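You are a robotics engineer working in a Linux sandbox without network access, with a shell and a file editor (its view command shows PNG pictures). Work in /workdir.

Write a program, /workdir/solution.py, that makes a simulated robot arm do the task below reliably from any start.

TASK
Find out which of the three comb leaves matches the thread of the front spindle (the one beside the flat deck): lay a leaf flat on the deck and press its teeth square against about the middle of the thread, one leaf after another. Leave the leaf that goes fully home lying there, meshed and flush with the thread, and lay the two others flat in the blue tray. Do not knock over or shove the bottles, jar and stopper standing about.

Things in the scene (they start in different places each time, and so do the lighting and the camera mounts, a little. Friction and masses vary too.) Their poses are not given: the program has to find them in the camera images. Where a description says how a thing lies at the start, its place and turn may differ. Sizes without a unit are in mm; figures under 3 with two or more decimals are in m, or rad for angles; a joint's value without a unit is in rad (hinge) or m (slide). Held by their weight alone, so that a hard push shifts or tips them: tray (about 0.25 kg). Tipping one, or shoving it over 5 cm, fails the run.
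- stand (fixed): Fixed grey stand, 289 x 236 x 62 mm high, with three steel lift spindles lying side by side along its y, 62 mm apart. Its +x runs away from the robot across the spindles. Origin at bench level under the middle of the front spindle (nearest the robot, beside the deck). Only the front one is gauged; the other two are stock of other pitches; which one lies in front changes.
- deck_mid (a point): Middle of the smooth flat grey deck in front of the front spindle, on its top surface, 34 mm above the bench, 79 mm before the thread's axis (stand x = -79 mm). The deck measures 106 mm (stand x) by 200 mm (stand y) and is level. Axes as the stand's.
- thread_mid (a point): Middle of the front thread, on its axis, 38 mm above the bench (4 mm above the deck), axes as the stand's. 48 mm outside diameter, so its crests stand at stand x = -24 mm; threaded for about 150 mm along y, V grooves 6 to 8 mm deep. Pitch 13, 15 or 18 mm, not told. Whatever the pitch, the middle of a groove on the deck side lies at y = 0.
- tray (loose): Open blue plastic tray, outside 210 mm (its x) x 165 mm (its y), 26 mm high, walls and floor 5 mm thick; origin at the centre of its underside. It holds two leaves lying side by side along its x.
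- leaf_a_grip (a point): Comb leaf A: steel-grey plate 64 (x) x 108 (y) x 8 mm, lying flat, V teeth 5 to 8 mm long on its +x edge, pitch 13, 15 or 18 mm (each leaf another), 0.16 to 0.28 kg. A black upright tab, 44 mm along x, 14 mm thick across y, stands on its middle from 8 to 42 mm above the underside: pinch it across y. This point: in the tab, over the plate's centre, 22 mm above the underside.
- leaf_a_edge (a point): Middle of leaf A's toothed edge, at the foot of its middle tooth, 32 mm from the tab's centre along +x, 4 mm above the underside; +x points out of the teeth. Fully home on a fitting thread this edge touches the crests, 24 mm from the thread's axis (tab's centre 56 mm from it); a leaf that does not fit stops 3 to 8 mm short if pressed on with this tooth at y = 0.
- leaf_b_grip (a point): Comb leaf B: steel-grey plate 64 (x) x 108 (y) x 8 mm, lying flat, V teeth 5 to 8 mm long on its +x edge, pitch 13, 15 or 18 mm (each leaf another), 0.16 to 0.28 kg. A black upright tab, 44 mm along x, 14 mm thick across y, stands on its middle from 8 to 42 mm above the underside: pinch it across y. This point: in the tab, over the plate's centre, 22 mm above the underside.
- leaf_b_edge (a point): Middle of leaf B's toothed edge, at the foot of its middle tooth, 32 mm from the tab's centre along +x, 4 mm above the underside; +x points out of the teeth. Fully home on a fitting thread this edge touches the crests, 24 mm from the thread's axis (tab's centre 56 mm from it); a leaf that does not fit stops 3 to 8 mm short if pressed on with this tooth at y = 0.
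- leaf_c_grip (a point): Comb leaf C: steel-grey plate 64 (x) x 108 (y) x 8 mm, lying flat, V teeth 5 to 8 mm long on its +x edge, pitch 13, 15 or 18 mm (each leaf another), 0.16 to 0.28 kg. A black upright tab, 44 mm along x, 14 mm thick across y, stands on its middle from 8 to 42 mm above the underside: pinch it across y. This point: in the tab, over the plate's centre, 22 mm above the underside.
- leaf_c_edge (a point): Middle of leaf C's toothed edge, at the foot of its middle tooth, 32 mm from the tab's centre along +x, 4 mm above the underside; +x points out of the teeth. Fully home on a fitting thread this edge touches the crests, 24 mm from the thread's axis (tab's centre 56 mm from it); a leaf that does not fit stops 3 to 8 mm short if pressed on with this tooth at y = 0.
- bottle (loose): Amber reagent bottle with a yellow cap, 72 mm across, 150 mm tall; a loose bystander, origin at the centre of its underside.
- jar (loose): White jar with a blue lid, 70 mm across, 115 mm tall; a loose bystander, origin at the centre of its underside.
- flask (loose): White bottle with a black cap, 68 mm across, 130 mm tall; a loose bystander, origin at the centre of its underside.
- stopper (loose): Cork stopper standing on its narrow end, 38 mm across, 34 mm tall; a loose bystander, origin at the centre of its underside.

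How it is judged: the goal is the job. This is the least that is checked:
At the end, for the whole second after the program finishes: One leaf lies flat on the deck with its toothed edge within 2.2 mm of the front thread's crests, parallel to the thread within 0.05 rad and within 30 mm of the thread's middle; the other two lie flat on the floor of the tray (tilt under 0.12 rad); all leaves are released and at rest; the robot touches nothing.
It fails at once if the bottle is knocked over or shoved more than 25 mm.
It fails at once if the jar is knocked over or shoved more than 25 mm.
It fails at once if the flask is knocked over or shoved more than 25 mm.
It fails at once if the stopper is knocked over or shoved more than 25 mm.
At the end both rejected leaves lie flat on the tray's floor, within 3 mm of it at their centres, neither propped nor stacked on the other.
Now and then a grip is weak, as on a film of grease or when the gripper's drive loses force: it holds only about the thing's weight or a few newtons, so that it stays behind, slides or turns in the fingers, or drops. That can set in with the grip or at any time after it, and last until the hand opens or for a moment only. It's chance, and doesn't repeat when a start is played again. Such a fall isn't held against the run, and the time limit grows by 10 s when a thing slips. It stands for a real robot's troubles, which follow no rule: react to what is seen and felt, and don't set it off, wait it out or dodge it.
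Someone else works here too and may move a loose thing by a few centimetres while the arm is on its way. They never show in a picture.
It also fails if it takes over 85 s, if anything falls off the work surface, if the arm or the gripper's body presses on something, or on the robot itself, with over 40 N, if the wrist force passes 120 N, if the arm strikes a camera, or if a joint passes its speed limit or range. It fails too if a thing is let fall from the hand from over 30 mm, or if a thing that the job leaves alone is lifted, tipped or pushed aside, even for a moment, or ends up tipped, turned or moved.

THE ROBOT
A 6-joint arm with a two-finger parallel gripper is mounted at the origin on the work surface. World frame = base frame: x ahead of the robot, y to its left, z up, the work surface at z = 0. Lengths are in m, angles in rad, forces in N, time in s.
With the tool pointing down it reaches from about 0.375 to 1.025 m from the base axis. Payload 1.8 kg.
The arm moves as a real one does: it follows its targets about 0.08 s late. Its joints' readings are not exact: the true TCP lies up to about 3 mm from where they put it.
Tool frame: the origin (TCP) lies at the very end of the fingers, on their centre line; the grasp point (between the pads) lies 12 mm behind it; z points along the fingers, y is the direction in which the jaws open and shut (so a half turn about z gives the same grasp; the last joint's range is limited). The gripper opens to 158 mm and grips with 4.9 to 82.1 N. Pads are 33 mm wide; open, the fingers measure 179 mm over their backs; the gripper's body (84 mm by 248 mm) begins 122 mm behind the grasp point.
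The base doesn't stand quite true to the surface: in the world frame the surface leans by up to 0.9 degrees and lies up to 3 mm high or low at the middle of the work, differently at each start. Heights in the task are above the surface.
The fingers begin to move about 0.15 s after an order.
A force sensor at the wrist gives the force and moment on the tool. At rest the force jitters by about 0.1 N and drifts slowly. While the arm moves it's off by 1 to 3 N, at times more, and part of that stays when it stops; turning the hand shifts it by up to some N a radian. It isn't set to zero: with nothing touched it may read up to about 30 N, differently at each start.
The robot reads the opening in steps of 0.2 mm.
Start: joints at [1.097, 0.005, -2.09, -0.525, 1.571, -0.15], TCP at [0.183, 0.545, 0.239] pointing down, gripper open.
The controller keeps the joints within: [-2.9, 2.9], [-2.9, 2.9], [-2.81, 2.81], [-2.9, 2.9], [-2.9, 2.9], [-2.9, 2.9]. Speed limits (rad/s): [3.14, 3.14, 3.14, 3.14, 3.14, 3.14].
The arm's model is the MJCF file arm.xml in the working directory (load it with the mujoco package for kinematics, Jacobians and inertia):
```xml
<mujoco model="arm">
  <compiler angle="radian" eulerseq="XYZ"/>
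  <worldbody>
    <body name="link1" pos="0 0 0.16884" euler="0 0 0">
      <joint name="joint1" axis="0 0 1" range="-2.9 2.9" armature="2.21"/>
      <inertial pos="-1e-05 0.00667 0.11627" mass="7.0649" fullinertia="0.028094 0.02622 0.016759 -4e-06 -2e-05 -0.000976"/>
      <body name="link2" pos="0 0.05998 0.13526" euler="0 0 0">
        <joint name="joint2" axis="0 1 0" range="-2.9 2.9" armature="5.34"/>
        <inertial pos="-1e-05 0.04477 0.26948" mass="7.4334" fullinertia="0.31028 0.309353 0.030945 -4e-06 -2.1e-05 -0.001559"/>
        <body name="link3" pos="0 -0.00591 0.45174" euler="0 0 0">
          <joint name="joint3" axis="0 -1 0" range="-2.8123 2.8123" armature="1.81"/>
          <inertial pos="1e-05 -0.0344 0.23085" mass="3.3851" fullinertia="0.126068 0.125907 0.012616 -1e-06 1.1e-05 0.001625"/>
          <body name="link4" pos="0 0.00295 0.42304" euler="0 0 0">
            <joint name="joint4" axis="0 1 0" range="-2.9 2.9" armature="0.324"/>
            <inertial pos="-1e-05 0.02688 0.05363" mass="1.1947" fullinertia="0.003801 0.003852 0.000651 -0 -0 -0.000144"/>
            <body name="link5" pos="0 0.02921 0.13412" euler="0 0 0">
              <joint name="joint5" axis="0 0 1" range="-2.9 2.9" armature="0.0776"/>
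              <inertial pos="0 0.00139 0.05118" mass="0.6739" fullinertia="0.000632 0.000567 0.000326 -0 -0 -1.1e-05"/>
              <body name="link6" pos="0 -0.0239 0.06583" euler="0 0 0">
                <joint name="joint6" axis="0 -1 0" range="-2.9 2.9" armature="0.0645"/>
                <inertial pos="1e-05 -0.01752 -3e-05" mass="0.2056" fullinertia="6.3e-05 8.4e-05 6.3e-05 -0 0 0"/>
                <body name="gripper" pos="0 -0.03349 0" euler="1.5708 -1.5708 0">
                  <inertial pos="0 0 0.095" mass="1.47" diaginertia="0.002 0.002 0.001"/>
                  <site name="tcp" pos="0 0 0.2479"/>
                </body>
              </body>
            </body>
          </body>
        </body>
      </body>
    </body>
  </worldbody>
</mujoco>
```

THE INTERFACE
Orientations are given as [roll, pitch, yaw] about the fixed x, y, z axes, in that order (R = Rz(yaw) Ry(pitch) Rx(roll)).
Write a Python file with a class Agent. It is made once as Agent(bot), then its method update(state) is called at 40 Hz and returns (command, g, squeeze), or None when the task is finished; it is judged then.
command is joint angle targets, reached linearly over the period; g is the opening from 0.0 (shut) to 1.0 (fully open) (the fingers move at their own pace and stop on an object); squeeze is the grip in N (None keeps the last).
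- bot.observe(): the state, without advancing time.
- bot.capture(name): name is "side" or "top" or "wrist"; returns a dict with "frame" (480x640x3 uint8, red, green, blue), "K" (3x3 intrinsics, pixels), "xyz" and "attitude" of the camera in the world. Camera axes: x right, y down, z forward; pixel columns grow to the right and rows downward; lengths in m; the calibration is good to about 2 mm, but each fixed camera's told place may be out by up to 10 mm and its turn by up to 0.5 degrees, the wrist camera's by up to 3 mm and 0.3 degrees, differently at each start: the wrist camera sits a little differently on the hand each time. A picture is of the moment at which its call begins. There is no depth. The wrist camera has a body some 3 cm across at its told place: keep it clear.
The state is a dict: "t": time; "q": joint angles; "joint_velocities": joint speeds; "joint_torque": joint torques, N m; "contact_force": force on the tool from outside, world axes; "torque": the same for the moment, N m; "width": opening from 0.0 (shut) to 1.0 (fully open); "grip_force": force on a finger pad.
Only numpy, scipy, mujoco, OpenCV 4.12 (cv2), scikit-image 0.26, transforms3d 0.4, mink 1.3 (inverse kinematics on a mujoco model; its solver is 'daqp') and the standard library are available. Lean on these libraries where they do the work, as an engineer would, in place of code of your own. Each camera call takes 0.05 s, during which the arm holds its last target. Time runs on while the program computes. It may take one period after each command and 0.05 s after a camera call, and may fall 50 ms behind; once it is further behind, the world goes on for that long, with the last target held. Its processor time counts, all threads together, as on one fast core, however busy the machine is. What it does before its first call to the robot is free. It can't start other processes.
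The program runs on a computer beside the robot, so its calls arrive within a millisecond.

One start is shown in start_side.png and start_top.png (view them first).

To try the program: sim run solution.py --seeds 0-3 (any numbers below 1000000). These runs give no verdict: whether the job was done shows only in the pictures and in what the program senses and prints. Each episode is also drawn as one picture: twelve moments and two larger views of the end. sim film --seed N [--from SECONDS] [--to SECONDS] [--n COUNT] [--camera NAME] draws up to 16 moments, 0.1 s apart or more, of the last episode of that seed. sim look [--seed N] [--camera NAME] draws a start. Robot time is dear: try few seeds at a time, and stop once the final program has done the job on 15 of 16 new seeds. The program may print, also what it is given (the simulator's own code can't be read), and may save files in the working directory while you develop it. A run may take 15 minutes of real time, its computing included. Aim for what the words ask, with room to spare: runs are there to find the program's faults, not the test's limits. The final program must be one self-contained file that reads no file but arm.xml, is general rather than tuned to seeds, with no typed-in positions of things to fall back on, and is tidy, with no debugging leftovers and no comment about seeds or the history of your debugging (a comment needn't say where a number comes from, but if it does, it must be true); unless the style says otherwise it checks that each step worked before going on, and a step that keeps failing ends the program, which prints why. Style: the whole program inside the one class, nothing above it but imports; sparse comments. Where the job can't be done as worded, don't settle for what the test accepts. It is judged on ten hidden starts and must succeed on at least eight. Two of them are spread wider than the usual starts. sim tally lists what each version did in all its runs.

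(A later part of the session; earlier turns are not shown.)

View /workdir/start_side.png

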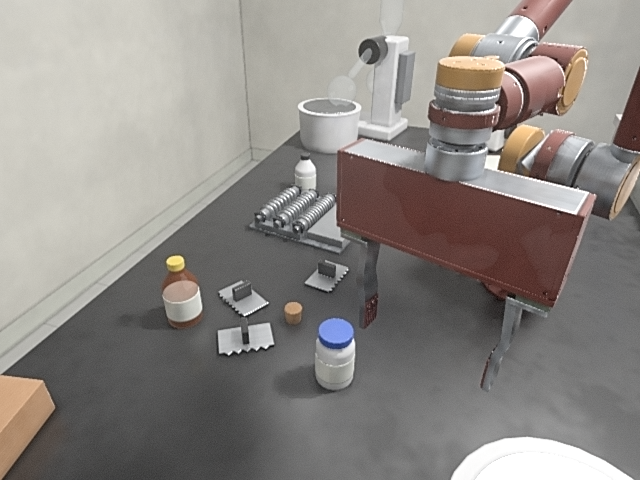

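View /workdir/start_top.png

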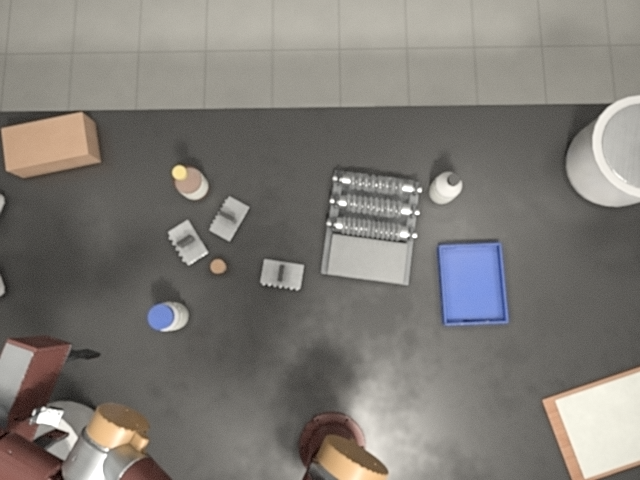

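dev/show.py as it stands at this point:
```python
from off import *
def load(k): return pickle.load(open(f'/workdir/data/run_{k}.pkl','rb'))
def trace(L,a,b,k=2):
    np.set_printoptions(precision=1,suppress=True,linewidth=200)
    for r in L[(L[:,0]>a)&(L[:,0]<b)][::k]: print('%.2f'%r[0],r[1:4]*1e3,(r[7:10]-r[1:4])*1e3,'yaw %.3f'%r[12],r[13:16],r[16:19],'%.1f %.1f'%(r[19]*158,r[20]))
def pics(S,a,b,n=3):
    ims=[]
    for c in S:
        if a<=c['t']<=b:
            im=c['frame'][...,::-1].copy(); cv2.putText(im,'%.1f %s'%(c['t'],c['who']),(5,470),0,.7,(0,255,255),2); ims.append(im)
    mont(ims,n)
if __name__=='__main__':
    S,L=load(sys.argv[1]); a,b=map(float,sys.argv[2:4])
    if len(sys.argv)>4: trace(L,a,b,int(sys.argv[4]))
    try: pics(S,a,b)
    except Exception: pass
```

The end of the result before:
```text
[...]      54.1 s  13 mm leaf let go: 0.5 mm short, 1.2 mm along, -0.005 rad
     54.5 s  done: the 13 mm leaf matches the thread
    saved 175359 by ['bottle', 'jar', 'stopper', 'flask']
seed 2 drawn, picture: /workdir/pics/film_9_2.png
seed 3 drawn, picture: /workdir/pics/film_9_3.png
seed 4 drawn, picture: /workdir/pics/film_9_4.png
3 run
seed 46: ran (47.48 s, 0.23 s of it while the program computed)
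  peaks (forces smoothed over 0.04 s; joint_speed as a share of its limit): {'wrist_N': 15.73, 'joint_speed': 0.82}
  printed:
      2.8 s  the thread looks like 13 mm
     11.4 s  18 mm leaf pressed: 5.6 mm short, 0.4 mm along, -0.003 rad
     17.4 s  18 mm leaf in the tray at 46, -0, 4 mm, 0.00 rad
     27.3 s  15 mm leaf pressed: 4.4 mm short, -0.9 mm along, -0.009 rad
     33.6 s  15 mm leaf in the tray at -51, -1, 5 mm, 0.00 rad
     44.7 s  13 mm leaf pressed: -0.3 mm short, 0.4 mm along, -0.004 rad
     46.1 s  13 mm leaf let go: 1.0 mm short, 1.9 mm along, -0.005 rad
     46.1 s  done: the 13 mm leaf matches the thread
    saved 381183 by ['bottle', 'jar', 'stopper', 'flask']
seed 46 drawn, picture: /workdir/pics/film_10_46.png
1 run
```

```bash
cd /workdir; cat > dev/t3.py <<'E'
from show import *
ims=[]
for k,ts in [(212652,(16.1,35.5,36.9)),(304025,(46.4,47.8,66.3)),(381183,(27.3,44.7,46.1))]:
    S,L=load(k)
    for t in ts:
        c=min([c for c in S if c['who']=='mesh'],key=lambda c:abs(c['t']-t))
        A=Agent(Bot(c)); A.held=c['held']; A.stand=c['stand']; A.leaves=dict(c['leaves'])
        v=A.look(); pitch={16.1:13,35.5:15,36.9:15,27.3:15,44.7:13,46.1:13}.get(t,18)
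        r=A.mesh(pitch); print(k,t,np.array(r),A.stand,c['stand'],A.held)
        ims.append(draw(A,v,[(A.combs[pitch],A.leaves[pitch]),(A.stand_edges,A.stand)],2)[300:720,350:990])
mont(ims,3)
E
python dev/t3.py
```

View /workdir/m.png

```text
212652 16.1 [ 0.0038 -0.0003 -0.0017] [ 0.6098 -0.1128 -0.0026  0.      0.      0.0348] [ 0.6096 -0.1129 -0.0026  0.      0.      0.0344] [-0.0002 -0.0003 -0.0167  0.     -0.      0.0068]
212652 35.5 [-0.0019  0.0013  0.    ] [ 0.6098 -0.1129 -0.0026  0.      0.      0.034 ] [ 0.6097 -0.1128 -0.0026  0.      0.      0.0356] [ 0.0001 -0.0006 -0.0123  0.     -0.      0.009 ]
212652 36.9 [-0.0014  0.0029 -0.004 ] [ 0.6097 -0.1128 -0.0025  0.      0.      0.0342] [ 0.6098 -0.1129 -0.0026  0.      0.      0.034 ] None
304025 46.4 [ 0.0006  0.0004 -0.0002] [ 0.6777 -0.1501 -0.0043  0.      0.     -0.1624] [ 0.6778 -0.1502 -0.0044  0.      0.     -0.1628] [-0.0008 -0.0012 -0.0165  0.     -0.     -0.0025]
304025 47.8 [ 0.0019  0.0003 -0.0013] [ 0.6778 -0.1501 -0.0043  0.      0.     -0.161 ] [ 0.6777 -0.1501 -0.0043  0.      0.     -0.1624] None
304025 66.3 [0.0013 0.0006 0.0012] [ 0.6776 -0.1502 -0.0044  0.      0.     -0.1623] [ 0.6777 -0.1501 -0.0043  0.      0.     -0.1627] None
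381183 27.3 [ 0.0044 -0.0009 -0.0092] [ 0.6046 -0.1526 -0.0004  0.      0.      0.0524] [ 0.6045 -0.1524 -0.0004  0.      0.      0.0533] [-0.0004 -0.0005 -0.0154 -0.      0.      0.0012]
381183 44.7 [-0.0003  0.0004 -0.0037] [ 0.6045 -0.1525 -0.0004  0.      0.      0.0531] [ 0.6055 -0.1523 -0.0005  0.      0.      0.0537] [-0.0021 -0.0004 -0.0315  0.     -0.      0.0022]
381183 46.1 [ 0.001   0.0019 -0.0054] [ 0.6047 -0.1523 -0.0004  0.      0.      0.0539] [ 0.6045 -0.1525 -0.0004  0.      0.      0.0531] None
```

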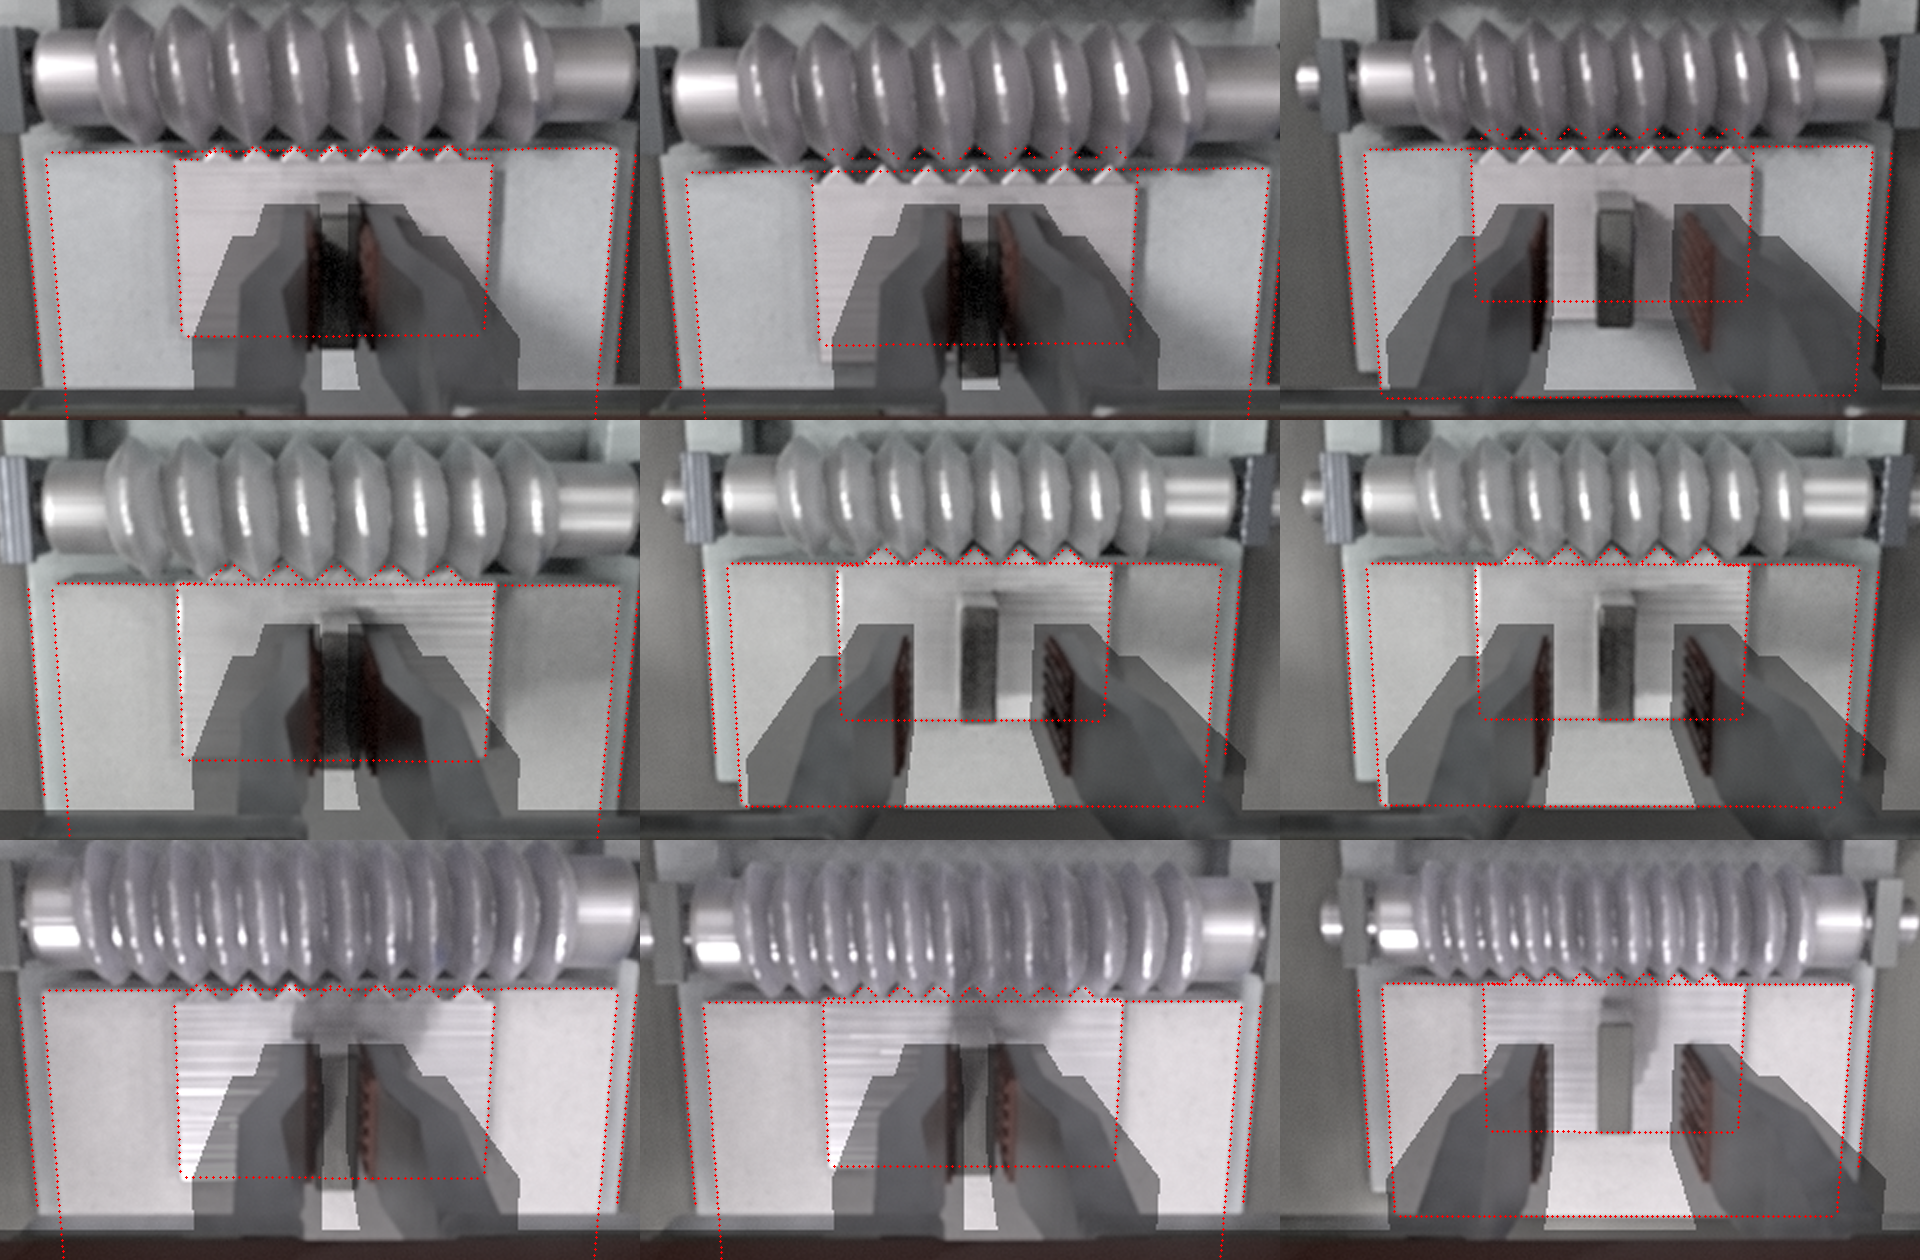

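```bash
cd /workdir; python dev/show.py 304025 44.2 47.5 2; echo;  python dev/show.py 381183 44.3 45.7 1; echo; python dev/show.py 212652 32.5 35.6 3; echo; python dev/show.py 212652 5.8 7.2 2;echo; python dev/show.py 175359 25.0 26.6 2
```

```text
44.22 [ 607.8 -137.5   46.5] [-0.1 -0.3  1.8] yaw -0.161 [-0.8 -1.8 -9.1] [0.1 0.  0. ] 13.8 79.9
44.27 [ 608.1 -137.6   47. ] [-0.1 -0.4  0.7] yaw -0.161 [-2.3 -1.5 -3.8] [0.4 0.5 0.1] 13.8 80.0
44.32 [ 608.7 -137.7   47.1] [ 0.2 -0.5  0.7] yaw -0.161 [-0.7 -2.1 -3.4] [0.3 0.2 0.1] 13.8 79.9
44.37 [ 609.4 -137.8   47.2] [-0.5 -0.4  0.6] yaw -0.161 [-0.3 -1.9 -4.8] [ 0.2 -0.  -0. ] 13.8 79.9
44.42 [ 610.1 -138.    47.3] [-1.1 -0.2  0.4] yaw -0.161 [-1.3 -2.  -2.2] [0.3 0.4 0.1] 13.8 80.0
44.47 [ 610.6 -138.1   47.5] [-1.6 -0.1  0.1] yaw -0.161 [-2.9 -1.8 -0.3] [0.5 0.7 0.1] 13.8 80.0
44.52 [ 611.1 -138.2   47.7] [-1.5 -0.  -0. ] yaw -0.161 [-2.5 -1.7 -1.4] [0.6 0.6 0.1] 13.8 80.0
44.57 [ 611.7 -138.3   47.8] [-1.3 -0.1 -0. ] yaw -0.161 [-1.3 -1.1 -3.6] [0.5 0.4 0.1] 13.8 79.9
44.62 [ 612.3 -138.4   47.9] [-1.5 -0.2 -0.2] yaw -0.161 [-1.8 -1.  -3. ] [0.5 0.5 0. ] 13.8 80.0
44.67 [ 612.9 -138.5   48. ] [-1.6 -0.3 -0.2] yaw -0.162 [-1.4 -0.9 -3.9] [0.5 0.4 0. ] 13.8 79.9
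44.72 [ 613.5 -138.6   48. ] [-1.6 -0.5 -0.3] yaw -0.162 [-0.9 -1.1 -4. ] [0.5 0.3 0. ] 13.8 79.9
44.77 [ 614.2 -138.6   48.1] [-1.7 -0.7 -0.4] yaw -0.162 [-1.  -1.1 -4.2] [0.5 0.3 0. ] 13.8 79.9
44.82 [ 614.8 -138.7   48.1] [-1.7 -1.  -0.4] yaw -0.162 [-1.3 -1.2 -4.4] [0.4 0.3 0. ] 13.8 79.9
44.87 [ 615.4 -138.8   48.1] [-1.8 -1.2 -0.4] yaw -0.163 [-1.3 -0.9 -4.6] [0.4 0.2 0. ] 13.8 79.9
44.92 [ 616.  -138.9   48.1] [-1.8 -1.4 -0.4] yaw -0.163 [-1.4 -1.5 -4.8] [0.4 0.2 0. ] 13.8 79.9
44.97 [ 616.6 -139.    48.1] [-1.8 -1.5 -0.3] yaw -0.163 [-1.3 -1.6 -5.1] [0.3 0.2 0. ] 13.8 79.9
45.02 [ 617.2 -139.1   48.1] [-1.9 -1.7 -0.3] yaw -0.163 [-1.8 -1.7 -5.2] [0.3 0.2 0. ] 13.8 79.9
45.07 [ 617.9 -139.3   48.1] [-1.8 -1.6 -0.2] yaw -0.163 [-1.2 -1.6 -5.6] [0.2 0.2 0. ] 13.8 79.9
45.12 [ 618.5 -139.4   48.1] [-1.7 -1.4 -0.2] yaw -0.162 [-1.1 -1.6 -5.4] [0.2 0.2 0. ] 13.8 79.9
45.17 [ 619.1 -139.5   48. ] [-1.7 -1.1 -0.2] yaw -0.162 [-1.1 -1.9 -5.5] [0.2 0.2 0. ] 13.8 79.9
45.22 [ 619.8 -139.7   48. ] [-1.6 -0.9 -0.1] yaw -0.162 [-1.4 -1.9 -5.7] [0.2 0.2 0. ] 13.8 79.9
45.27 [ 620.4 -139.8   48. ] [-1.5 -0.6 -0.1] yaw -0.161 [-1.4 -1.9 -5.6] [0.2 0.2 0. ] 13.8 79.9
45.32 [ 621.  -139.9   47.9] [-1.4 -0.4 -0.1] yaw -0.161 [-1.2 -1.6 -5.6] [0.2 0.2 0. ] 13.8 79.9
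45.37 [ 621.6 -140.    47.9] [-1.4 -0.3 -0. ] yaw -0.161 [-1.2 -1.6 -5.6] [0.2 0.2 0. ] 13.8 79.9
45.42 [ 622.3 -140.1   47.9] [-1.3 -0.2 -0. ] yaw -0.160 [-1.2 -1.7 -5.4] [0.2 0.2 0. ] 13.8 79.9
45.47 [ 622.9 -140.2   47.8] [-1.3 -0.1  0. ] yaw -0.160 [-1.4 -1.6 -5.6] [0.3 0.2 0. ] 13.8 79.9
45.52 [ 623.5 -140.4   47.8] [-1.2  0.   0. ] yaw -0.160 [-1.2 -1.6 -5.5] [0.3 0.2 0. ] 13.8 79.9
45.57 [ 624.2 -140.5   47.8] [-1.2  0.1  0. ] yaw -0.160 [-0.9 -1.9 -5. ] [0.3 0.3 0.1] 13.8 79.9
45.62 [ 624.7 -140.6   47.8] [-1.2  0.2 -0. ] yaw -0.160 [-2.8 -1.5 -3.3] [0.5 0.8 0.1] 13.8 79.9
45.67 [ 625.1 -140.7   47.8] [-1.3  0.4 -0.1] yaw -0.160 [-5.2 -0.8 -1.2] [0.8 1.3 0.1] 13.8 80.0
45.72 [ 625.3 -140.7   47.8] [-1.1  0.7 -0.2] yaw -0.160 [-6.1  0.1  0.5] [1.1 1.6 0.1] 13.8 80.0
45.77 [ 625.4 -140.6   47.8] [-1.1  0.8 -0.3] yaw -0.160 [-8.2  0.7  2.2] [1.3 2.1 0.1] 13.8 80.0
45.82 [ 625.4 -140.6   47.9] [-1.1  0.7 -0.3] yaw -0.160 [-9.3  0.9  3.8] [1.4 2.4 0. ] 13.8 80.0
45.87 [ 625.4 -140.5   47.9] [-1.1  0.7 -0.3] yaw -0.160 [-9.4  0.6  3.2] [1.3 2.4 0.1] 13.8 80.0
45.92 [ 625.4 -140.5   47.9] [-1.1  0.6 -0.4] yaw -0.160 [-9.2  0.7  3.2] [1.3 2.3 0. ] 13.8 80.0
45.97 [ 625.3 -140.5   48. ] [-1.   0.6 -0.4] yaw -0.160 [-9.5  0.4  3.6] [1.3 2.3 0.1] 13.8 80.0
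46.02 [ 625.3 -140.4   48. ] [-1.   0.6 -0.4] yaw -0.160 [-9.3  0.4  3.4] [1.3 2.3 0.1] 13.8 80.0
46.07 [ 625.3 -140.4   48. ] [-1.   0.5 -0.4] yaw -0.160 [-9.3  0.3  3.4] [1.3 2.3 0. ] 13.8 80.0
46.12 [ 625.3 -140.4   48. ] [-1.   0.5 -0.5] yaw -0.160 [-9.2  0.4  3.3] [1.3 2.3 0.1] 13.8 80.0
46.17 [ 625.3 -140.3   48. ] [-1.   0.5 -0.5] yaw -0.160 [-9.1  0.3  3.3] [1.2 2.3 0. ] 13.8 80.0
46.22 [ 625.3 -140.3   48.1] [-0.9  0.5 -0.5] yaw -0.160 [-9.1  0.2  3.3] [1.2 2.3 0. ] 13.8 80.0
46.27 [ 625.3 -140.3   48.1] [-1.   0.4 -0.5] yaw -0.160 [-8.9  0.2  3. ] [1.2 2.3 0.1] 13.8 80.0
46.32 [ 625.3 -140.3   48.1] [-0.9  0.4 -0.5] yaw -0.160 [-9.   0.2  3.2] [1.2 2.3 0. ] 13.8 80.0
46.37 [ 625.3 -140.3   48.1] [-1.   0.4 -0.5] yaw -0.160 [-8.9  0.   3.1] [1.2 2.3 0.1] 13.8 80.0
46.42 [ 625.3 -140.3   48.1] [-0.9  0.4 -0.6] yaw -0.160 [-9.1  0.1  3.1] [1.2 2.3 0. ] 13.8 80.0
46.52 [ 624.7 -140.1   48.6] [-0.3  0.3 -1. ] yaw -0.160 [-9.1  0.1  3. ] [1.2 2.2 0.1] 13.8 80.0
46.57 [ 624.1 -140.    49. ] [ 0.2  0.2 -1.5] yaw -0.160 [-8.7  0.   3. ] [1.2 2.2 0. ] 13.8 80.0
46.62 [ 623.5 -139.9   49.5] [ 0.8  0.1 -1.9] yaw -0.160 [-8.6 -0.1  2.9] [1.2 2.1 0. ] 13.8 80.0
46.67 [ 623.  -139.8   49.9] [ 1.3 -0.  -2.4] yaw -0.160 [-8.4 -0.2  3. ] [1.1 2.1 0. ] 13.8 80.0
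46.72 [ 622.6 -139.8   50.2] [ 1.7 -0.  -2.6] yaw -0.160 [-5.8 -0.8 -0.9] [0.9 1.4 0. ] 13.8 80.0
46.77 [ 622.4 -139.7   50.2] [ 1.8  0.  -2.5] yaw -0.161 [-2.8 -0.8 -5.5] [ 0.6  0.6 -0. ] 13.8 79.9
46.82 [ 622.5 -139.7   50.1] [ 1.7  0.1 -2.2] yaw -0.160 [-0.4 -1.1 -8.2] [0.3 0.  0. ] 13.8 79.9
46.87 [ 622.6 -139.7   49.9] [ 1.1 -0.2 -2. ] yaw -0.160 [-0.4 -2.  -8.6] [ 0.1 -0.  -0. ] 13.8 79.9
46.92 [ 622.6 -139.7   49.9] [ 0.7 -0.3 -1.9] yaw -0.161 [-0.  -2.1 -8.6] [ 0. -0.  0.] 13.8 79.9
46.97 [ 622.6 -139.7   49.9] [ 0.4  0.  -1.9] yaw -0.160 [-0.1 -2.1 -8.8] [ 0. -0. -0.] 13.8 79.9
47.02 [ 622.6 -139.7   49.9] [ 0.   0.3 -1.8] yaw -0.160 [-0.1 -1.8 -9. ] [ 0.1 -0.   0. ] 13.8 79.9
47.07 [ 622.6 -139.7   49.9] [-0.1  0.2 -1.4] yaw -0.160 [-0.5 -1.4 -7. ] [0.1 0.  0. ] 15.9 0.0
47.12 [ 622.6 -139.7   49.9] [ 0.6 -0.2 -0.3] yaw -0.161 [-0.3 -1.7 -6.3] [ 0.1 -0.   0. ] 25.8 0.0
47.17 [ 622.6 -139.7   50. ] [ 1.  -0.2  0.4] yaw -0.160 [-0.4 -1.8 -6. ] [ 0.1 -0.1  0. ] 37.0 0.0
47.22 [ 622.6 -139.7   51.4] [ 0.8 -0.  -1.1] yaw -0.160 [-0.6 -1.9 -6.6] [ 0.1 -0.  -0. ] 41.6 0.0
47.27 [ 622.6 -139.7   55.4] [ 0.4  0.1 -5.1] yaw -0.160 [-0.4 -2.2 -7.3] [ 0.1 -0.  -0. ] 43.2 0.0
47.32 [ 622.6 -139.7   61.8] [ -0.1   0.2 -10.4] yaw -0.161 [-0.  -2.  -7.9] [ 0. -0.  0.] 43.7 0.0
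47.37 [ 622.6 -139.7   69.4] [ -1.3   0.7 -14.8] yaw -0.161 [-0.1 -2.5 -8.5] [ 0.  -0.1 -0. ] 43.8 0.0
47.42 [ 622.6 -139.7   76.6] [ -2.6   1.3 -16.4] yaw -0.161 [-0.4 -2.2 -7.4] [ 0. -0.  0.] 44.0 0.0
47.47 [ 622.6 -139.7   81.8] [ -3.4   1.8 -14.5] yaw -0.160 [-1.3 -1.5 -6.5] [ 0.1  0.1 -0. ] 44.0 0.0

44.31 [ 553.7 -153.    66. ] [-2.2 -1.2 -0.6] yaw 0.051 [-7.2 -0.7  9.8] [-0.2  2.8 -0. ] 13.6 80.1
44.33 [ 553.6 -152.9   66. ] [-2.2 -1.2 -0.6] yaw 0.051 [-7.  -1.1 10.1] [-0.2  2.9 -0. ] 13.6 80.1
44.36 [ 553.6 -152.9   66. ] [-2.2 -1.3 -0.6] yaw 0.051 [-7.  -1.1  9.7] [-0.2  2.9 -0. ] 13.6 80.1
44.38 [ 553.7 -152.8   66. ] [-2.2 -1.3 -0.6] yaw 0.051 [-6.8 -1.2  9.7] [-0.2  2.9 -0. ] 13.6 80.1
44.41 [ 553.7 -152.8   66. ] [-2.2 -1.4 -0.6] yaw 0.051 [-6.7 -1.   9.8] [-0.3  2.9 -0. ] 13.6 80.1
44.43 [ 553.7 -152.7   66. ] [-2.2 -1.4 -0.6] yaw 0.051 [-6.8 -1.1  9.8] [-0.3  2.8 -0. ] 13.6 80.1
44.46 [ 553.7 -152.7   66. ] [-2.2 -1.5 -0.6] yaw 0.051 [-6.7 -1.5  9.6] [-0.3  2.9 -0. ] 13.6 80.1
44.48 [ 553.7 -152.6   66. ] [-2.2 -1.5 -0.6] yaw 0.051 [-6.9 -1.4  9.4] [-0.3  2.8 -0. ] 13.6 80.1
44.51 [ 553.7 -152.6   66. ] [-2.2 -1.6 -0.6] yaw 0.051 [-6.7 -1.5  9.5] [-0.3  2.8 -0. ] 13.6 80.1
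44.53 [ 553.7 -152.6   65.9] [-2.3 -1.6 -0.6] yaw 0.051 [-6.8 -1.7  9.4] [-0.4  2.8 -0. ] 13.6 80.1
44.56 [ 553.7 -152.6   65.9] [-2.3 -1.6 -0.5] yaw 0.051 [-6.9 -1.9  9.4] [-0.4  2.8  0. ] 13.6 80.1
44.58 [ 553.7 -152.5   65.9] [-2.3 -1.6 -0.5] yaw 0.051 [-6.7 -1.9  9. ] [-0.4  2.8  0. ] 13.6 80.1
44.61 [ 553.7 -152.5   65.9] [-2.3 -1.7 -0.5] yaw 0.051 [-6.7 -1.9  9.3] [-0.4  2.8 -0. ] 13.6 80.1
44.63 [ 553.7 -152.5   65.9] [-2.3 -1.7 -0.5] yaw 0.051 [-6.6 -1.7  9.3] [-0.4  2.8 -0. ] 13.6 80.1
44.66 [ 553.4 -152.5   66.1] [-2.  -1.7 -0.7] yaw 0.051 [-6.9 -2.   9.1] [-0.4  2.8 -0. ] 13.6 80.1
44.73 [ 553.1 -152.5   66.3] [-1.7 -1.7 -0.9] yaw 0.051 [-6.6 -2.2  8.9] [-0.5  2.8  0. ] 13.6 80.1
44.76 [ 552.8 -152.5   66.4] [-1.4 -1.7 -1.1] yaw 0.051 [-6.8 -2.1  8.8] [-0.5  2.8 -0. ] 13.6 80.1
44.78 [ 552.6 -152.4   66.6] [-1.1 -1.7 -1.2] yaw 0.051 [-6.7 -2.1  9.1] [-0.5  2.7  0. ] 13.6 80.1
44.81 [ 552.3 -152.4   66.8] [-0.8 -1.7 -1.4] yaw 0.051 [-6.7 -1.9  9. ] [-0.5  2.7  0. ] 13.6 80.1
44.83 [ 552.  -152.4   67. ] [-0.5 -1.7 -1.6] yaw 0.051 [-6.7 -2.3  9.1] [-0.5  2.8 -0. ] 13.6 80.1
44.86 [ 551.7 -152.4   67.2] [-0.3 -1.7 -1.8] yaw 0.051 [-6.5 -2.2  8.9] [-0.5  2.8 -0. ] 13.6 80.1
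44.88 [ 551.4 -152.4   67.4] [ 0.  -1.7 -2. ] yaw 0.051 [-6.5 -2.   8.7] [-0.5  2.8 -0. ] 13.6 80.1
44.91 [ 551.1 -152.4   67.6] [ 0.3 -1.7 -2.2] yaw 0.051 [-6.6 -2.   9.1] [-0.5  2.8  0. ] 13.6 80.1
44.93 [ 550.8 -152.4   67.8] [ 0.6 -1.8 -2.4] yaw 0.051 [-6.5 -1.9  8.5] [-0.5  2.7  0. ] 13.6 80.1
44.96 [ 550.6 -152.4   67.8] [ 0.8 -1.7 -2.4] yaw 0.051 [-4.4 -3.2  5.6] [-0.8  2.1  0. ] 13.6 80.1
44.98 [ 550.5 -152.5   67.9] [ 0.9 -1.6 -2.5] yaw 0.051 [-3.2 -3.7  3.7] [-0.9  1.8  0. ] 13.6 80.1
45.01 [ 550.4 -152.5   67.9] [ 1.  -1.5 -2.4] yaw 0.051 [-2.6 -3.7  2.6] [-0.9  1.5 -0. ] 13.6 80.1
45.03 [ 550.2 -152.6   67.9] [ 1.1 -1.3 -2.3] yaw 0.051 [-2.4 -3.7  2. ] [-0.8  1.5 -0. ] 13.6 80.0
45.06 [ 550.1 -152.6   67.8] [ 1.2 -1.  -2.2] yaw 0.051 [-2.5 -3.3  1.4] [-0.7  1.5  0. ] 13.6 80.0
45.08 [ 550.  -152.6   67.8] [ 1.2 -0.9 -2.1] yaw 0.051 [-1.9 -3.6  0.8] [-0.8  1.2 -0. ] 13.6 80.0
45.11 [ 550.  -152.6   67.8] [ 1.2 -0.8 -2.1] yaw 0.051 [-1.1 -3.8  0.9] [-0.9  1.1  0. ] 13.6 80.0
45.13 [ 550.  -152.6   67.8] [ 1.2 -0.8 -2.1] yaw 0.051 [-0.4 -4.   0.8] [-0.9  0.9 -0. ] 13.6 80.0
45.16 [ 550.  -152.6   67.8] [ 1.1 -0.8 -2. ] yaw 0.050 [ 0.  -4.4  0.3] [-0.9  0.6 -0. ] 13.6 80.0
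45.18 [ 550.  -152.6   67.8] [ 1.  -0.7 -1.9] yaw 0.050 [ 0.1 -4.6 -0.3] [-1.   0.5 -0. ] 13.6 80.0
45.21 [ 550.  -152.6   67.8] [ 0.8 -0.5 -1.8] yaw 0.050 [ 0.4 -4.7 -0.8] [-1.   0.5 -0. ] 13.6 80.0
45.23 [ 550.  -152.6   67.8] [ 0.6 -0.4 -1.8] yaw 0.051 [ 0.1 -4.7 -1.3] [-1.   0.5 -0.1] 13.6 80.0
45.26 [ 550.  -152.6   67.8] [ 0.4 -0.2 -1.8] yaw 0.051 [ 0.4 -4.7 -1.1] [-1.   0.5 -0. ] 13.6 80.0
45.28 [ 550.  -152.6   67.8] [ 0.8  1.  -1.6] yaw 0.051 [ 1.  -2.5  0.8] [-0.3  0.3 -0. ] 15.7 0.6
45.31 [ 550.  -152.6   67.8] [ 1.5  2.5 -1.3] yaw 0.052 [ 2.3 -1.1  0.1] [ 0. -0. -0.] 20.1 0.0
45.33 [ 550.  -152.6   67.8] [ 2.   3.  -0.8] yaw 0.053 [ 2.7 -0.9  0.8] [-0.1 -0.  -0. ] 25.7 0.0
45.36 [ 550.  -152.6   67.8] [ 2.2  3.4 -0.5] yaw 0.054 [2.7 0.3 0.9] [ 0.1 -0.1 -0. ] 32.2 0.0
45.38 [ 550.  -152.6   67.8] [ 2.   2.8 -0.3] yaw 0.053 [ 1.5 -1.6  1.1] [-0.  0. -0.] 37.0 0.0
45.41 [ 550.  -152.6   68.2] [ 1.7  2.1 -0.6] yaw 0.053 [ 0.9 -3.2  0.7] [-0.2  0.1 -0. ] 39.9 0.0
45.43 [ 550.  -152.6   69.2] [ 1.6  2.  -1.6] yaw 0.052 [ 1.3 -3.2  0.6] [-0.2  0.  -0. ] 41.6 0.0
45.46 [ 550.  -152.6   70.9] [ 1.5  2.4 -3.3] yaw 0.053 [ 1.3 -2.8  0.4] [-0.2  0.  -0. ] 42.6 0.0
45.48 [ 550.  -152.6   73.2] [ 1.5  3.1 -5.5] yaw 0.053 [ 2.  -1.4  0. ] [-0. -0. -0.] 43.2 0.0
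45.51 [ 550.  -152.6   76.2] [ 1.4  3.4 -8. ] yaw 0.054 [ 2.2 -0.7 -0.1] [ 0.  -0.1 -0. ] 43.5 0.0
45.53 [ 550.  -152.6   79.6] [  1.1   3.2 -10.5] yaw 0.054 [ 2.2 -1.1 -0.9] [-0. -0. -0.] 43.7 0.0
45.56 [ 550.  -152.6   83.3] [  0.5   2.8 -12.8] yaw 0.053 [ 2.2 -2.5 -0.5] [-0.2 -0.  -0. ] 43.8 0.0
45.58 [ 550.  -152.6   87.2] [ -0.3   2.8 -14.8] yaw 0.053 [ 2.2 -3.2 -0.4] [-0.3 -0.1  0. ] 43.8 0.0
45.61 [ 550.  -152.6   90.9] [ -1.3   3.2 -16.1] yaw 0.053 [ 1.7 -3.3 -0.5] [-0.2  0.  -0. ] 44.0 0.0
45.63 [ 550.  -152.6   94.4] [ -2.2   4.2 -16.8] yaw 0.053 [ 1.3 -2.1 -0.4] [-0.1  0.1 -0. ] 44.0 0.0
45.66 [ 550.  -152.6   97.3] [ -2.8   5.  -16.5] yaw 0.054 [ 0.7 -0.9 -0.4] [ 0.   0.1 -0. ] 44.0 0.0
45.68 [ 550.  -152.6   99.7] [ -2.9   5.1 -15.2] yaw 0.054 [ 1.2 -0.4 -0.2] [0.  0.1 0. ] 44.0 0.0

32.51 [ 537.6 -114.8   48.6] [-0.6 -0.1  1.5] yaw 0.025 [ 1.4 -0.2 -2.4] [-0.  0.  0.] 13.8 56.7
32.58 [ 537.6 -114.8   47.5] [-0.2 -0.3  2.1] yaw 0.025 [ 2.3 -0.5 -2.6] [-0.  -0.1 -0. ] 13.8 56.7
32.66 [ 537.6 -114.8   46.4] [-0.3 -0.4  1.8] yaw 0.025 [ 1.9 -0.5 -2.4] [-0.1 -0.   0. ] 13.8 56.7
32.73 [ 537.6 -114.8   45.2] [-0.3 -0.3  1.5] yaw 0.025 [ 2.  -0.  -2.5] [-0. -0.  0.] 13.8 56.7
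32.81 [ 537.6 -114.8   44.1] [ 0.1 -0.5  1.6] yaw 0.025 [ 1.8 -0.4 -2. ] [-0.1 -0.  -0. ] 13.8 56.7
32.88 [ 537.6 -114.8   43. ] [ 0.2 -0.5  1.6] yaw 0.025 [ 1.4 -0.3 -1.6] [ 0.   0.1 -0. ] 13.8 56.7
32.96 [ 537.6 -114.8   41.9] [ 1.2 -0.6  2.2] yaw 0.025 [ 2.  -0.4  0.1] [ 0.  0. -0.] 13.8 56.7
33.03 [ 538.2 -114.7   42.6] [ 1.3 -0.8  1.1] yaw 0.025 [0.2 0.4 4.3] [0.3 0.4 0. ] 13.8 56.7
33.11 [ 539.2 -114.7   42.9] [ 0.5 -1.   0.7] yaw 0.025 [ 2.4 -0.2  2.7] [ 0.1 -0.2 -0. ] 13.8 56.7
33.18 [ 540.2 -114.6   43.1] [-0.5 -1.   0.5] yaw 0.025 [ 2.5 -0.3  2.6] [ 0.1 -0.2 -0. ] 13.8 56.7
33.26 [ 541.2 -114.6   43.4] [-1.4 -1.2  0.2] yaw 0.025 [0.4 0.3 4.5] [0.2 0.3 0. ] 13.8 56.7
33.33 [ 542.2 -114.5   43.6] [-1.6 -1.5 -0.1] yaw 0.024 [ 1.2 -0.1  3.4] [0.2 0.2 0. ] 13.8 56.7
33.41 [ 543.2 -114.4   43.8] [-1.9 -1.8 -0.2] yaw 0.024 [ 1.1 -0.6  2.3] [0.1 0.2 0. ] 13.8 56.7
33.48 [ 544.1 -114.4   43.9] [-1.9 -1.6 -0.3] yaw 0.024 [ 0.6 -1.   1.5] [0.  0.2 0. ] 13.8 56.7
33.56 [ 545.1 -114.5   43.9] [-1.8 -1.1 -0.4] yaw 0.024 [ 1.2 -1.   1.5] [-0.   0.1  0. ] 13.8 56.7
33.63 [ 546.1 -114.4   43.9] [-1.8 -0.8 -0.4] yaw 0.025 [ 1.1 -0.2  0.5] [-0.   0.1  0. ] 13.8 56.7
33.71 [ 547.1 -114.4   43.9] [-1.7 -0.4 -0.3] yaw 0.026 [1.4 0.1 0.3] [0.  0.1 0. ] 13.8 56.7
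33.78 [ 548.2 -114.3   44. ] [-1.6 -0.1 -0.3] yaw 0.026 [ 1.5 -0.3  0.2] [0.  0.1 0. ] 13.8 56.7
33.86 [ 549.2 -114.3   43.9] [-1.6  0.1 -0.3] yaw 0.026 [1.4 0.  0.2] [0.  0.1 0. ] 13.8 56.7
33.93 [ 550.  -114.2   43.9] [-1.6 -0.  -0.3] yaw 0.027 [-1.6 -0.1  3.1] [0.1 0.8 0.1] 13.8 56.7
34.01 [ 550.6 -114.1   43.9] [-1.5  0.2 -0.4] yaw 0.028 [-1.5 -0.   2.7] [0.2 0.9 0.2] 13.8 56.7
34.08 [ 551.3 -114.    43.8] [-1.6  0.2 -0.4] yaw 0.027 [-1.5 -0.1  2.5] [0.2 0.9 0.2] 13.8 56.7
34.16 [ 552.  -114.    43.7] [-1.6  0.3 -0.4] yaw 0.027 [-1.6  0.2  2.3] [0.2 1.  0.2] 13.8 56.7
34.23 [ 552.6 -113.9   43.6] [-1.5  0.2 -0.4] yaw 0.027 [-1.9  0.5  2.4] [0.3 1.  0.2] 13.8 56.7
34.31 [ 553.3 -113.7   43.5] [-1.4  0.2 -0.3] yaw 0.027 [-2.   0.6  2. ] [0.3 1.1 0.2] 13.8 56.7
34.38 [ 553.9 -113.6   43.4] [-1.3  0.2 -0.3] yaw 0.027 [-2.4  0.9  2.1] [0.3 1.1 0.2] 13.8 56.7
34.46 [ 554.5 -113.5   43.2] [-1.2  0.2 -0.2] yaw 0.027 [-2.1  0.8  2. ] [0.3 1.  0.2] 13.8 56.7
34.53 [ 555.1 -113.3   43. ] [-1.1  0.1 -0.1] yaw 0.027 [-1.9  1.2  2. ] [0.4 1.1 0.2] 13.8 56.7
34.61 [ 555.7 -113.1   42.8] [-1.   0.1 -0. ] yaw 0.027 [-2.   0.8  1.9] [0.4 1.1 0.2] 13.8 56.7
34.68 [ 556.3 -113.    42.6] [-0.9  0.   0.1] yaw 0.027 [-2.3  0.8  1.9] [0.4 1.  0.2] 13.8 56.7
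34.76 [ 556.8 -112.8   42.5] [-0.7 -0.   0.1] yaw 0.027 [-3.8  1.4  4.6] [0.6 1.6 0.3] 13.8 80.0
34.83 [ 556.9 -112.6   42.5] [-0.6 -0.3  0.1] yaw 0.028 [-8.6  2.2  9.9] [0.8 2.8 0.3] 13.8 80.0
34.91 [ 556.6 -112.3   42.7] [-0.3 -0.5 -0. ] yaw 0.028 [-9.1  1.8 10.6] [0.8 2.9 0.4] 13.8 80.0
34.98 [ 556.4 -112.1   42.8] [-0.1 -0.7 -0.2] yaw 0.028 [-8.6  1.3 10.5] [0.7 2.9 0.4] 13.8 80.0
35.06 [ 556.3 -112.    42.9] [ 0.  -0.9 -0.3] yaw 0.028 [-8.2  1.  10.3] [0.6 2.7 0.4] 13.8 80.0
35.13 [ 556.2 -111.8   43. ] [ 0.1 -1.  -0.4] yaw 0.027 [-8.   0.6  9.9] [0.5 2.6 0.4] 13.8 80.0
35.21 [ 556.1 -111.7   43.1] [ 0.2 -1.1 -0.5] yaw 0.027 [-8.   0.4  9.8] [0.5 2.6 0.3] 13.8 80.0
35.28 [ 556.  -111.6   43.2] [ 0.4 -1.2 -0.6] yaw 0.027 [-7.9  0.5  9.8] [0.5 2.6 0.4] 13.8 80.0
35.36 [ 555.9 -111.5   43.3] [ 0.5 -1.3 -0.6] yaw 0.027 [-8.1  0.4  9.8] [0.4 2.6 0.4] 13.8 80.0
35.43 [ 555.8 -111.4   43.3] [ 0.6 -1.4 -0.7] yaw 0.027 [-8.   0.3  9.6] [0.4 2.6 0.4] 13.8 80.0
35.56 [ 555.1 -111.4   43.9] [ 1.3 -1.4 -1.2] yaw 0.027 [-7.7  0.2  9.6] [0.4 2.5 0.4] 13.8 80.0

5.81 [472.7 320.3  15.9] [ 0.  -0.1 -0.5] yaw -0.429 [ 2.  -0.5  0.1] [-0.1 -0.   0. ] 44.0 0.0
5.86 [472.7 320.3  15.9] [ 0.4  0.1 -0.2] yaw -0.429 [ 2.3 -0.2  0.3] [-0.  -0.1  0. ] 44.0 0.0
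5.96 [472.7 320.3  15.9] [-0.1 -0.2 -0.6] yaw -0.429 [ 1.6 -0.7 -0.5] [-0.1  0.   0. ] 44.0 0.0
6.01 [472.7 320.3  15.9] [ 0.2  0.1 -0.3] yaw -0.429 [ 1.8 -0.  -0.2] [-0. -0.  0.] 44.0 0.0
6.06 [472.7 320.3  15.9] [ 0.3  0.  -0.2] yaw -0.429 [ 1.8 -0.3  0.3] [-0.1 -0.  -0. ] 44.0 0.0
6.11 [472.7 320.3  15.9] [ 0.  -0.1 -0.5] yaw -0.429 [ 1.8 -0.3 -0.2] [-0.1 -0.   0. ] 41.9 0.0
6.16 [472.7 320.3  15.9] [ 0.  -0.1 -0.5] yaw -0.429 [ 1.9 -0.4 -0.4] [-0.1 -0.   0. ] 31.9 0.0
6.21 [472.7 320.3  15.9] [ 0.3  0.  -0.3] yaw -0.429 [ 2.1 -0.4  0.2] [-0. -0. -0.] 18.6 0.0
6.26 [472.7 320.3  15.9] [ 0.4  0.1 -0.1] yaw -0.429 [ 2.2 -0.2 -0.4] [ 0.  -0.1 -0. ] 13.8 79.9
6.31 [472.7 320.3  15.9] [ 0.4  0.1 -0.1] yaw -0.429 [ 2.  -0.5  1.9] [ 0.  -0.1 -0. ] 13.8 79.9
6.41 [472.7 320.3  16.5] [ 0.5  0.2 -0.7] yaw -0.429 [ 2.8 -0.   0.9] [ 0.1 -0.2 -0. ] 13.8 80.0
6.46 [472.7 320.3  19.7] [ 0.5  0.2 -3.9] yaw -0.429 [ 2.5 -0.2  1. ] [ 0.1 -0.2 -0. ] 13.9 14.3
6.51 [472.7 320.3  26.8] [  0.2   0.1 -10.8] yaw -0.429 [ 2.8  0.4 -1.3] [ 0.2 -0.2  0. ] 14.1 7.4
6.56 [472.7 320.3  37.5] [ -1.3  -1.  -19.6] yaw -0.429 [ 2.  -0.4 -3.6] [ 0.  -0.1  0. ] 14.1 6.9
6.61 [472.7 320.3  50.8] [ -2.8  -1.6 -26.9] yaw -0.429 [ 2.3 -0.1 -3.1] [ 0.  -0.1  0. ] 14.1 6.8
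6.66 [472.7 320.3  65.1] [ -3.9  -2.  -30.9] yaw -0.429 [ 2.4  1.3 -2.9] [ 0.  -0.1  0. ] 13.9 6.8
6.71 [474.1 321.   79. ] [ -6.4  -3.2 -32.1] yaw -0.429 [ 0.9 -0.  -2. ] [-0.1  0.   0. ] 7.7 0.0
6.76 [476.4 322.1  90.1] [ -8.3  -4.  -28.6] yaw -0.429 [ 1.5  0.5 -0.7] [-0.1  0.1  0. ] 2.7 0.0
6.81 [477.8 322.8  97.2] [ -7.   -3.3 -20.6] yaw -0.428 [ 1.4 -0.4  1. ] [-0.1  0.1  0. ] 0.9 0.0
6.86 [478.4 323.1 100.2] [ -3.3  -1.6 -10.5] yaw -0.428 [2.5 0.8 2.3] [-0.  -0.1  0. ] 0.5 0.0
6.91 [478.4 323.1 100.2] [-0.4 -0.5 -2.1] yaw -0.429 [ 3.3 -0.5  3.6] [-0.1 -0.1  0. ] 0.5 0.0
6.96 [478.4 323.1 100.2] [ 0.  -0.   0.8] yaw -0.428 [2.4 0.3 3. ] [ 0.  -0.1 -0. ] 0.5 0.0
7.01 [478.4 323.1 100.2] [-1.4 -0.8 -0.6] yaw -0.429 [2.8 0.  0.1] [-0.  -0.1  0. ] 0.5 0.0
7.06 [478.4 323.1 100.2] [-3.3 -2.2 -2.5] yaw -0.429 [ 1.5 -1.7 -2. ] [-0.2  0.1 -0. ] 0.5 0.0
7.11 [478.4 323.1 100.2] [-3.1 -1.5 -1.9] yaw -0.428 [ 1.6 -0.2 -0.7] [-0.1  0.1  0. ] 7.0 0.0
7.16 [478.4 323.1 100.2] [-1.7 -0.9 -0.7] yaw -0.428 [ 2.  -0.   0.6] [-0. -0.  0.] 19.0 0.0

25.02 [553.9 449.4  16.9] [-0.5 -0.3  5.4] yaw 2.109 [-4.8 -1.8 -2.1] [-0.   0.2 -0. ] 44.0 0.0
25.07 [553.9 449.4  15.1] [-0.8 -0.5  2.9] yaw 2.109 [-4.3 -0.9 -2.9] [-0.   0.2 -0. ] 44.0 0.0
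25.12 [553.9 449.4  14.3] [-0.9 -0.5  0.8] yaw 2.109 [-4.4 -0.5 -2.6] [-0.   0.2 -0. ] 44.0 0.0
25.17 [553.9 449.4  14.2] [-0.8 -0.5 -0.7] yaw 2.109 [-4.8 -0.5 -2.2] [-0.   0.2 -0. ] 44.0 0.0
25.22 [553.9 449.4  14.2] [-0.6 -0.3 -1. ] yaw 2.109 [-4.6 -0.3 -2. ] [-0.   0.2 -0. ] 44.0 0.0
25.27 [553.9 449.4  14.2] [-0.2 -0.  -0.5] yaw 2.109 [-4.5 -0.3 -1.6] [-0.   0.2 -0. ] 44.0 0.0
25.32 [553.9 449.4  14.2] [ 0.2  0.3 -0.1] yaw 2.109 [-4.6 -0.2 -1.3] [ 0.   0.1 -0. ] 44.0 0.0
25.42 [553.9 449.4  14.2] [-0.2 -0.1 -0.7] yaw 2.109 [-5.  -0.6 -1.9] [-0.1  0.2 -0. ] 44.0 0.0
25.47 [553.9 449.4  14.2] [-0.1  0.1 -0.5] yaw 2.109 [-5.  -0.6 -1.8] [-0.   0.2 -0. ] 44.0 0.0
25.52 [553.9 449.4  14.2] [ 0.2  0.2 -0.2] yaw 2.109 [-4.5 -0.7 -1.5] [-0.   0.2 -0. ] 44.0 0.0
25.57 [553.9 449.4  14.2] [ 0.1  0.1 -0.3] yaw 2.109 [-4.5 -0.8 -1.4] [-0.   0.2 -0. ] 41.9 0.0
25.62 [553.9 449.4  14.2] [-0.1 -0.1 -0.6] yaw 2.109 [-4.9 -0.6 -2. ] [-0.1  0.2 -0. ] 31.9 0.0
25.67 [553.9 449.4  14.2] [-0.  -0.1 -0.5] yaw 2.109 [-4.5 -0.6 -1.6] [-0.   0.2 -0. ] 18.6 0.0
25.72 [553.9 449.4  14.2] [ 0.2  0.1 -0.1] yaw 2.109 [-4.3 -0.3 -2.7] [-0.   0.1 -0. ] 13.8 79.9
25.77 [553.9 449.4  14.2] [ 0.2  0.1 -0.3] yaw 2.109 [-4.6 -0.5  0.8] [-0.2  0.5 -0. ] 13.8 79.9
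25.87 [553.9 449.4  14.7] [ 0.2  0.1 -0.7] yaw 2.109 [-4.2 -0.3  0.1] [-0.1  0.3 -0. ] 13.8 79.9
25.92 [553.9 449.4  17.6] [ 0.2  0.1 -3.6] yaw 2.109 [-4.9 -0.4  0.3] [-0.2  0.4 -0. ] 13.9 25.3
25.97 [553.9 449.4  24.1] [  0.1   0.1 -10.2] yaw 2.109 [-3.2  0.5 -1.8] [ 0.1  0.1 -0. ] 14.1 9.7
26.02 [553.9 449.4  34.1] [ -0.9  -0.9 -19.2] yaw 2.109 [-3.9  0.  -4.3] [ 0.   0.1 -0. ] 14.1 8.6
26.07 [553.9 449.4  46.7] [ -2.8  -2.2 -27.3] yaw 2.108 [-4.4 -1.  -6.8] [-0.1  0.2 -0. ] 14.1 8.5
26.12 [553.9 449.4  60.6] [ -3.5  -2.3 -31.4] yaw 2.109 [-5.  -0.2 -3.8] [ 0.   0.1 -0. ] 13.9 8.5
26.17 [553.9 449.4  74. ] [ -3.6  -2.2 -31.7] yaw 2.109 [-3.9  0.4 -2.8] [ 0.   0.1 -0. ] 13.8 8.2
26.22 [555.7 450.6  86.9] [ -5.1  -3.2 -30.1] yaw 2.109 [-5.9 -0.2 -2. ] [-0.   0.2 -0. ] 5.0 0.0
26.27 [557.  451.4  95.8] [ -5.1  -3.3 -24.2] yaw 2.109 [-5.4 -1.5 -1.5] [-0.1  0.3 -0. ] 1.7 0.0
26.32 [557.7 451.8 100.7] [ -3.3  -1.9 -15.1] yaw 2.109 [-5.8 -0.5  0.2] [-0.   0.2 -0. ] 0.6 0.0
26.37 [557.8 451.9 101.7] [-0.6 -0.1 -5. ] yaw 2.109 [-5.   0.6  1.4] [ 0.   0.1 -0. ] 0.5 0.0
26.42 [557.8 451.9 101.7] [1.  0.6 0.9] yaw 2.109 [-4.1 -0.5  2.3] [-0.   0.1 -0. ] 0.5 0.0
26.47 [557.8 451.9 101.7] [0.7 0.4 1.4] yaw 2.109 [-4.3  0.   1. ] [ 0.   0.1 -0. ] 0.5 0.0
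26.52 [557.8 451.9 101.7] [-1.4 -0.9 -1.4] yaw 2.109 [-5.5 -0.7 -2.5] [-0.   0.2 -0. ] 0.5 0.0
26.57 [557.8 451.9 101.7] [-2.8 -2.  -2.9] yaw 2.109 [-5.8 -1.4 -3.9] [-0.1  0.3 -0. ] 2.6 0.0
```

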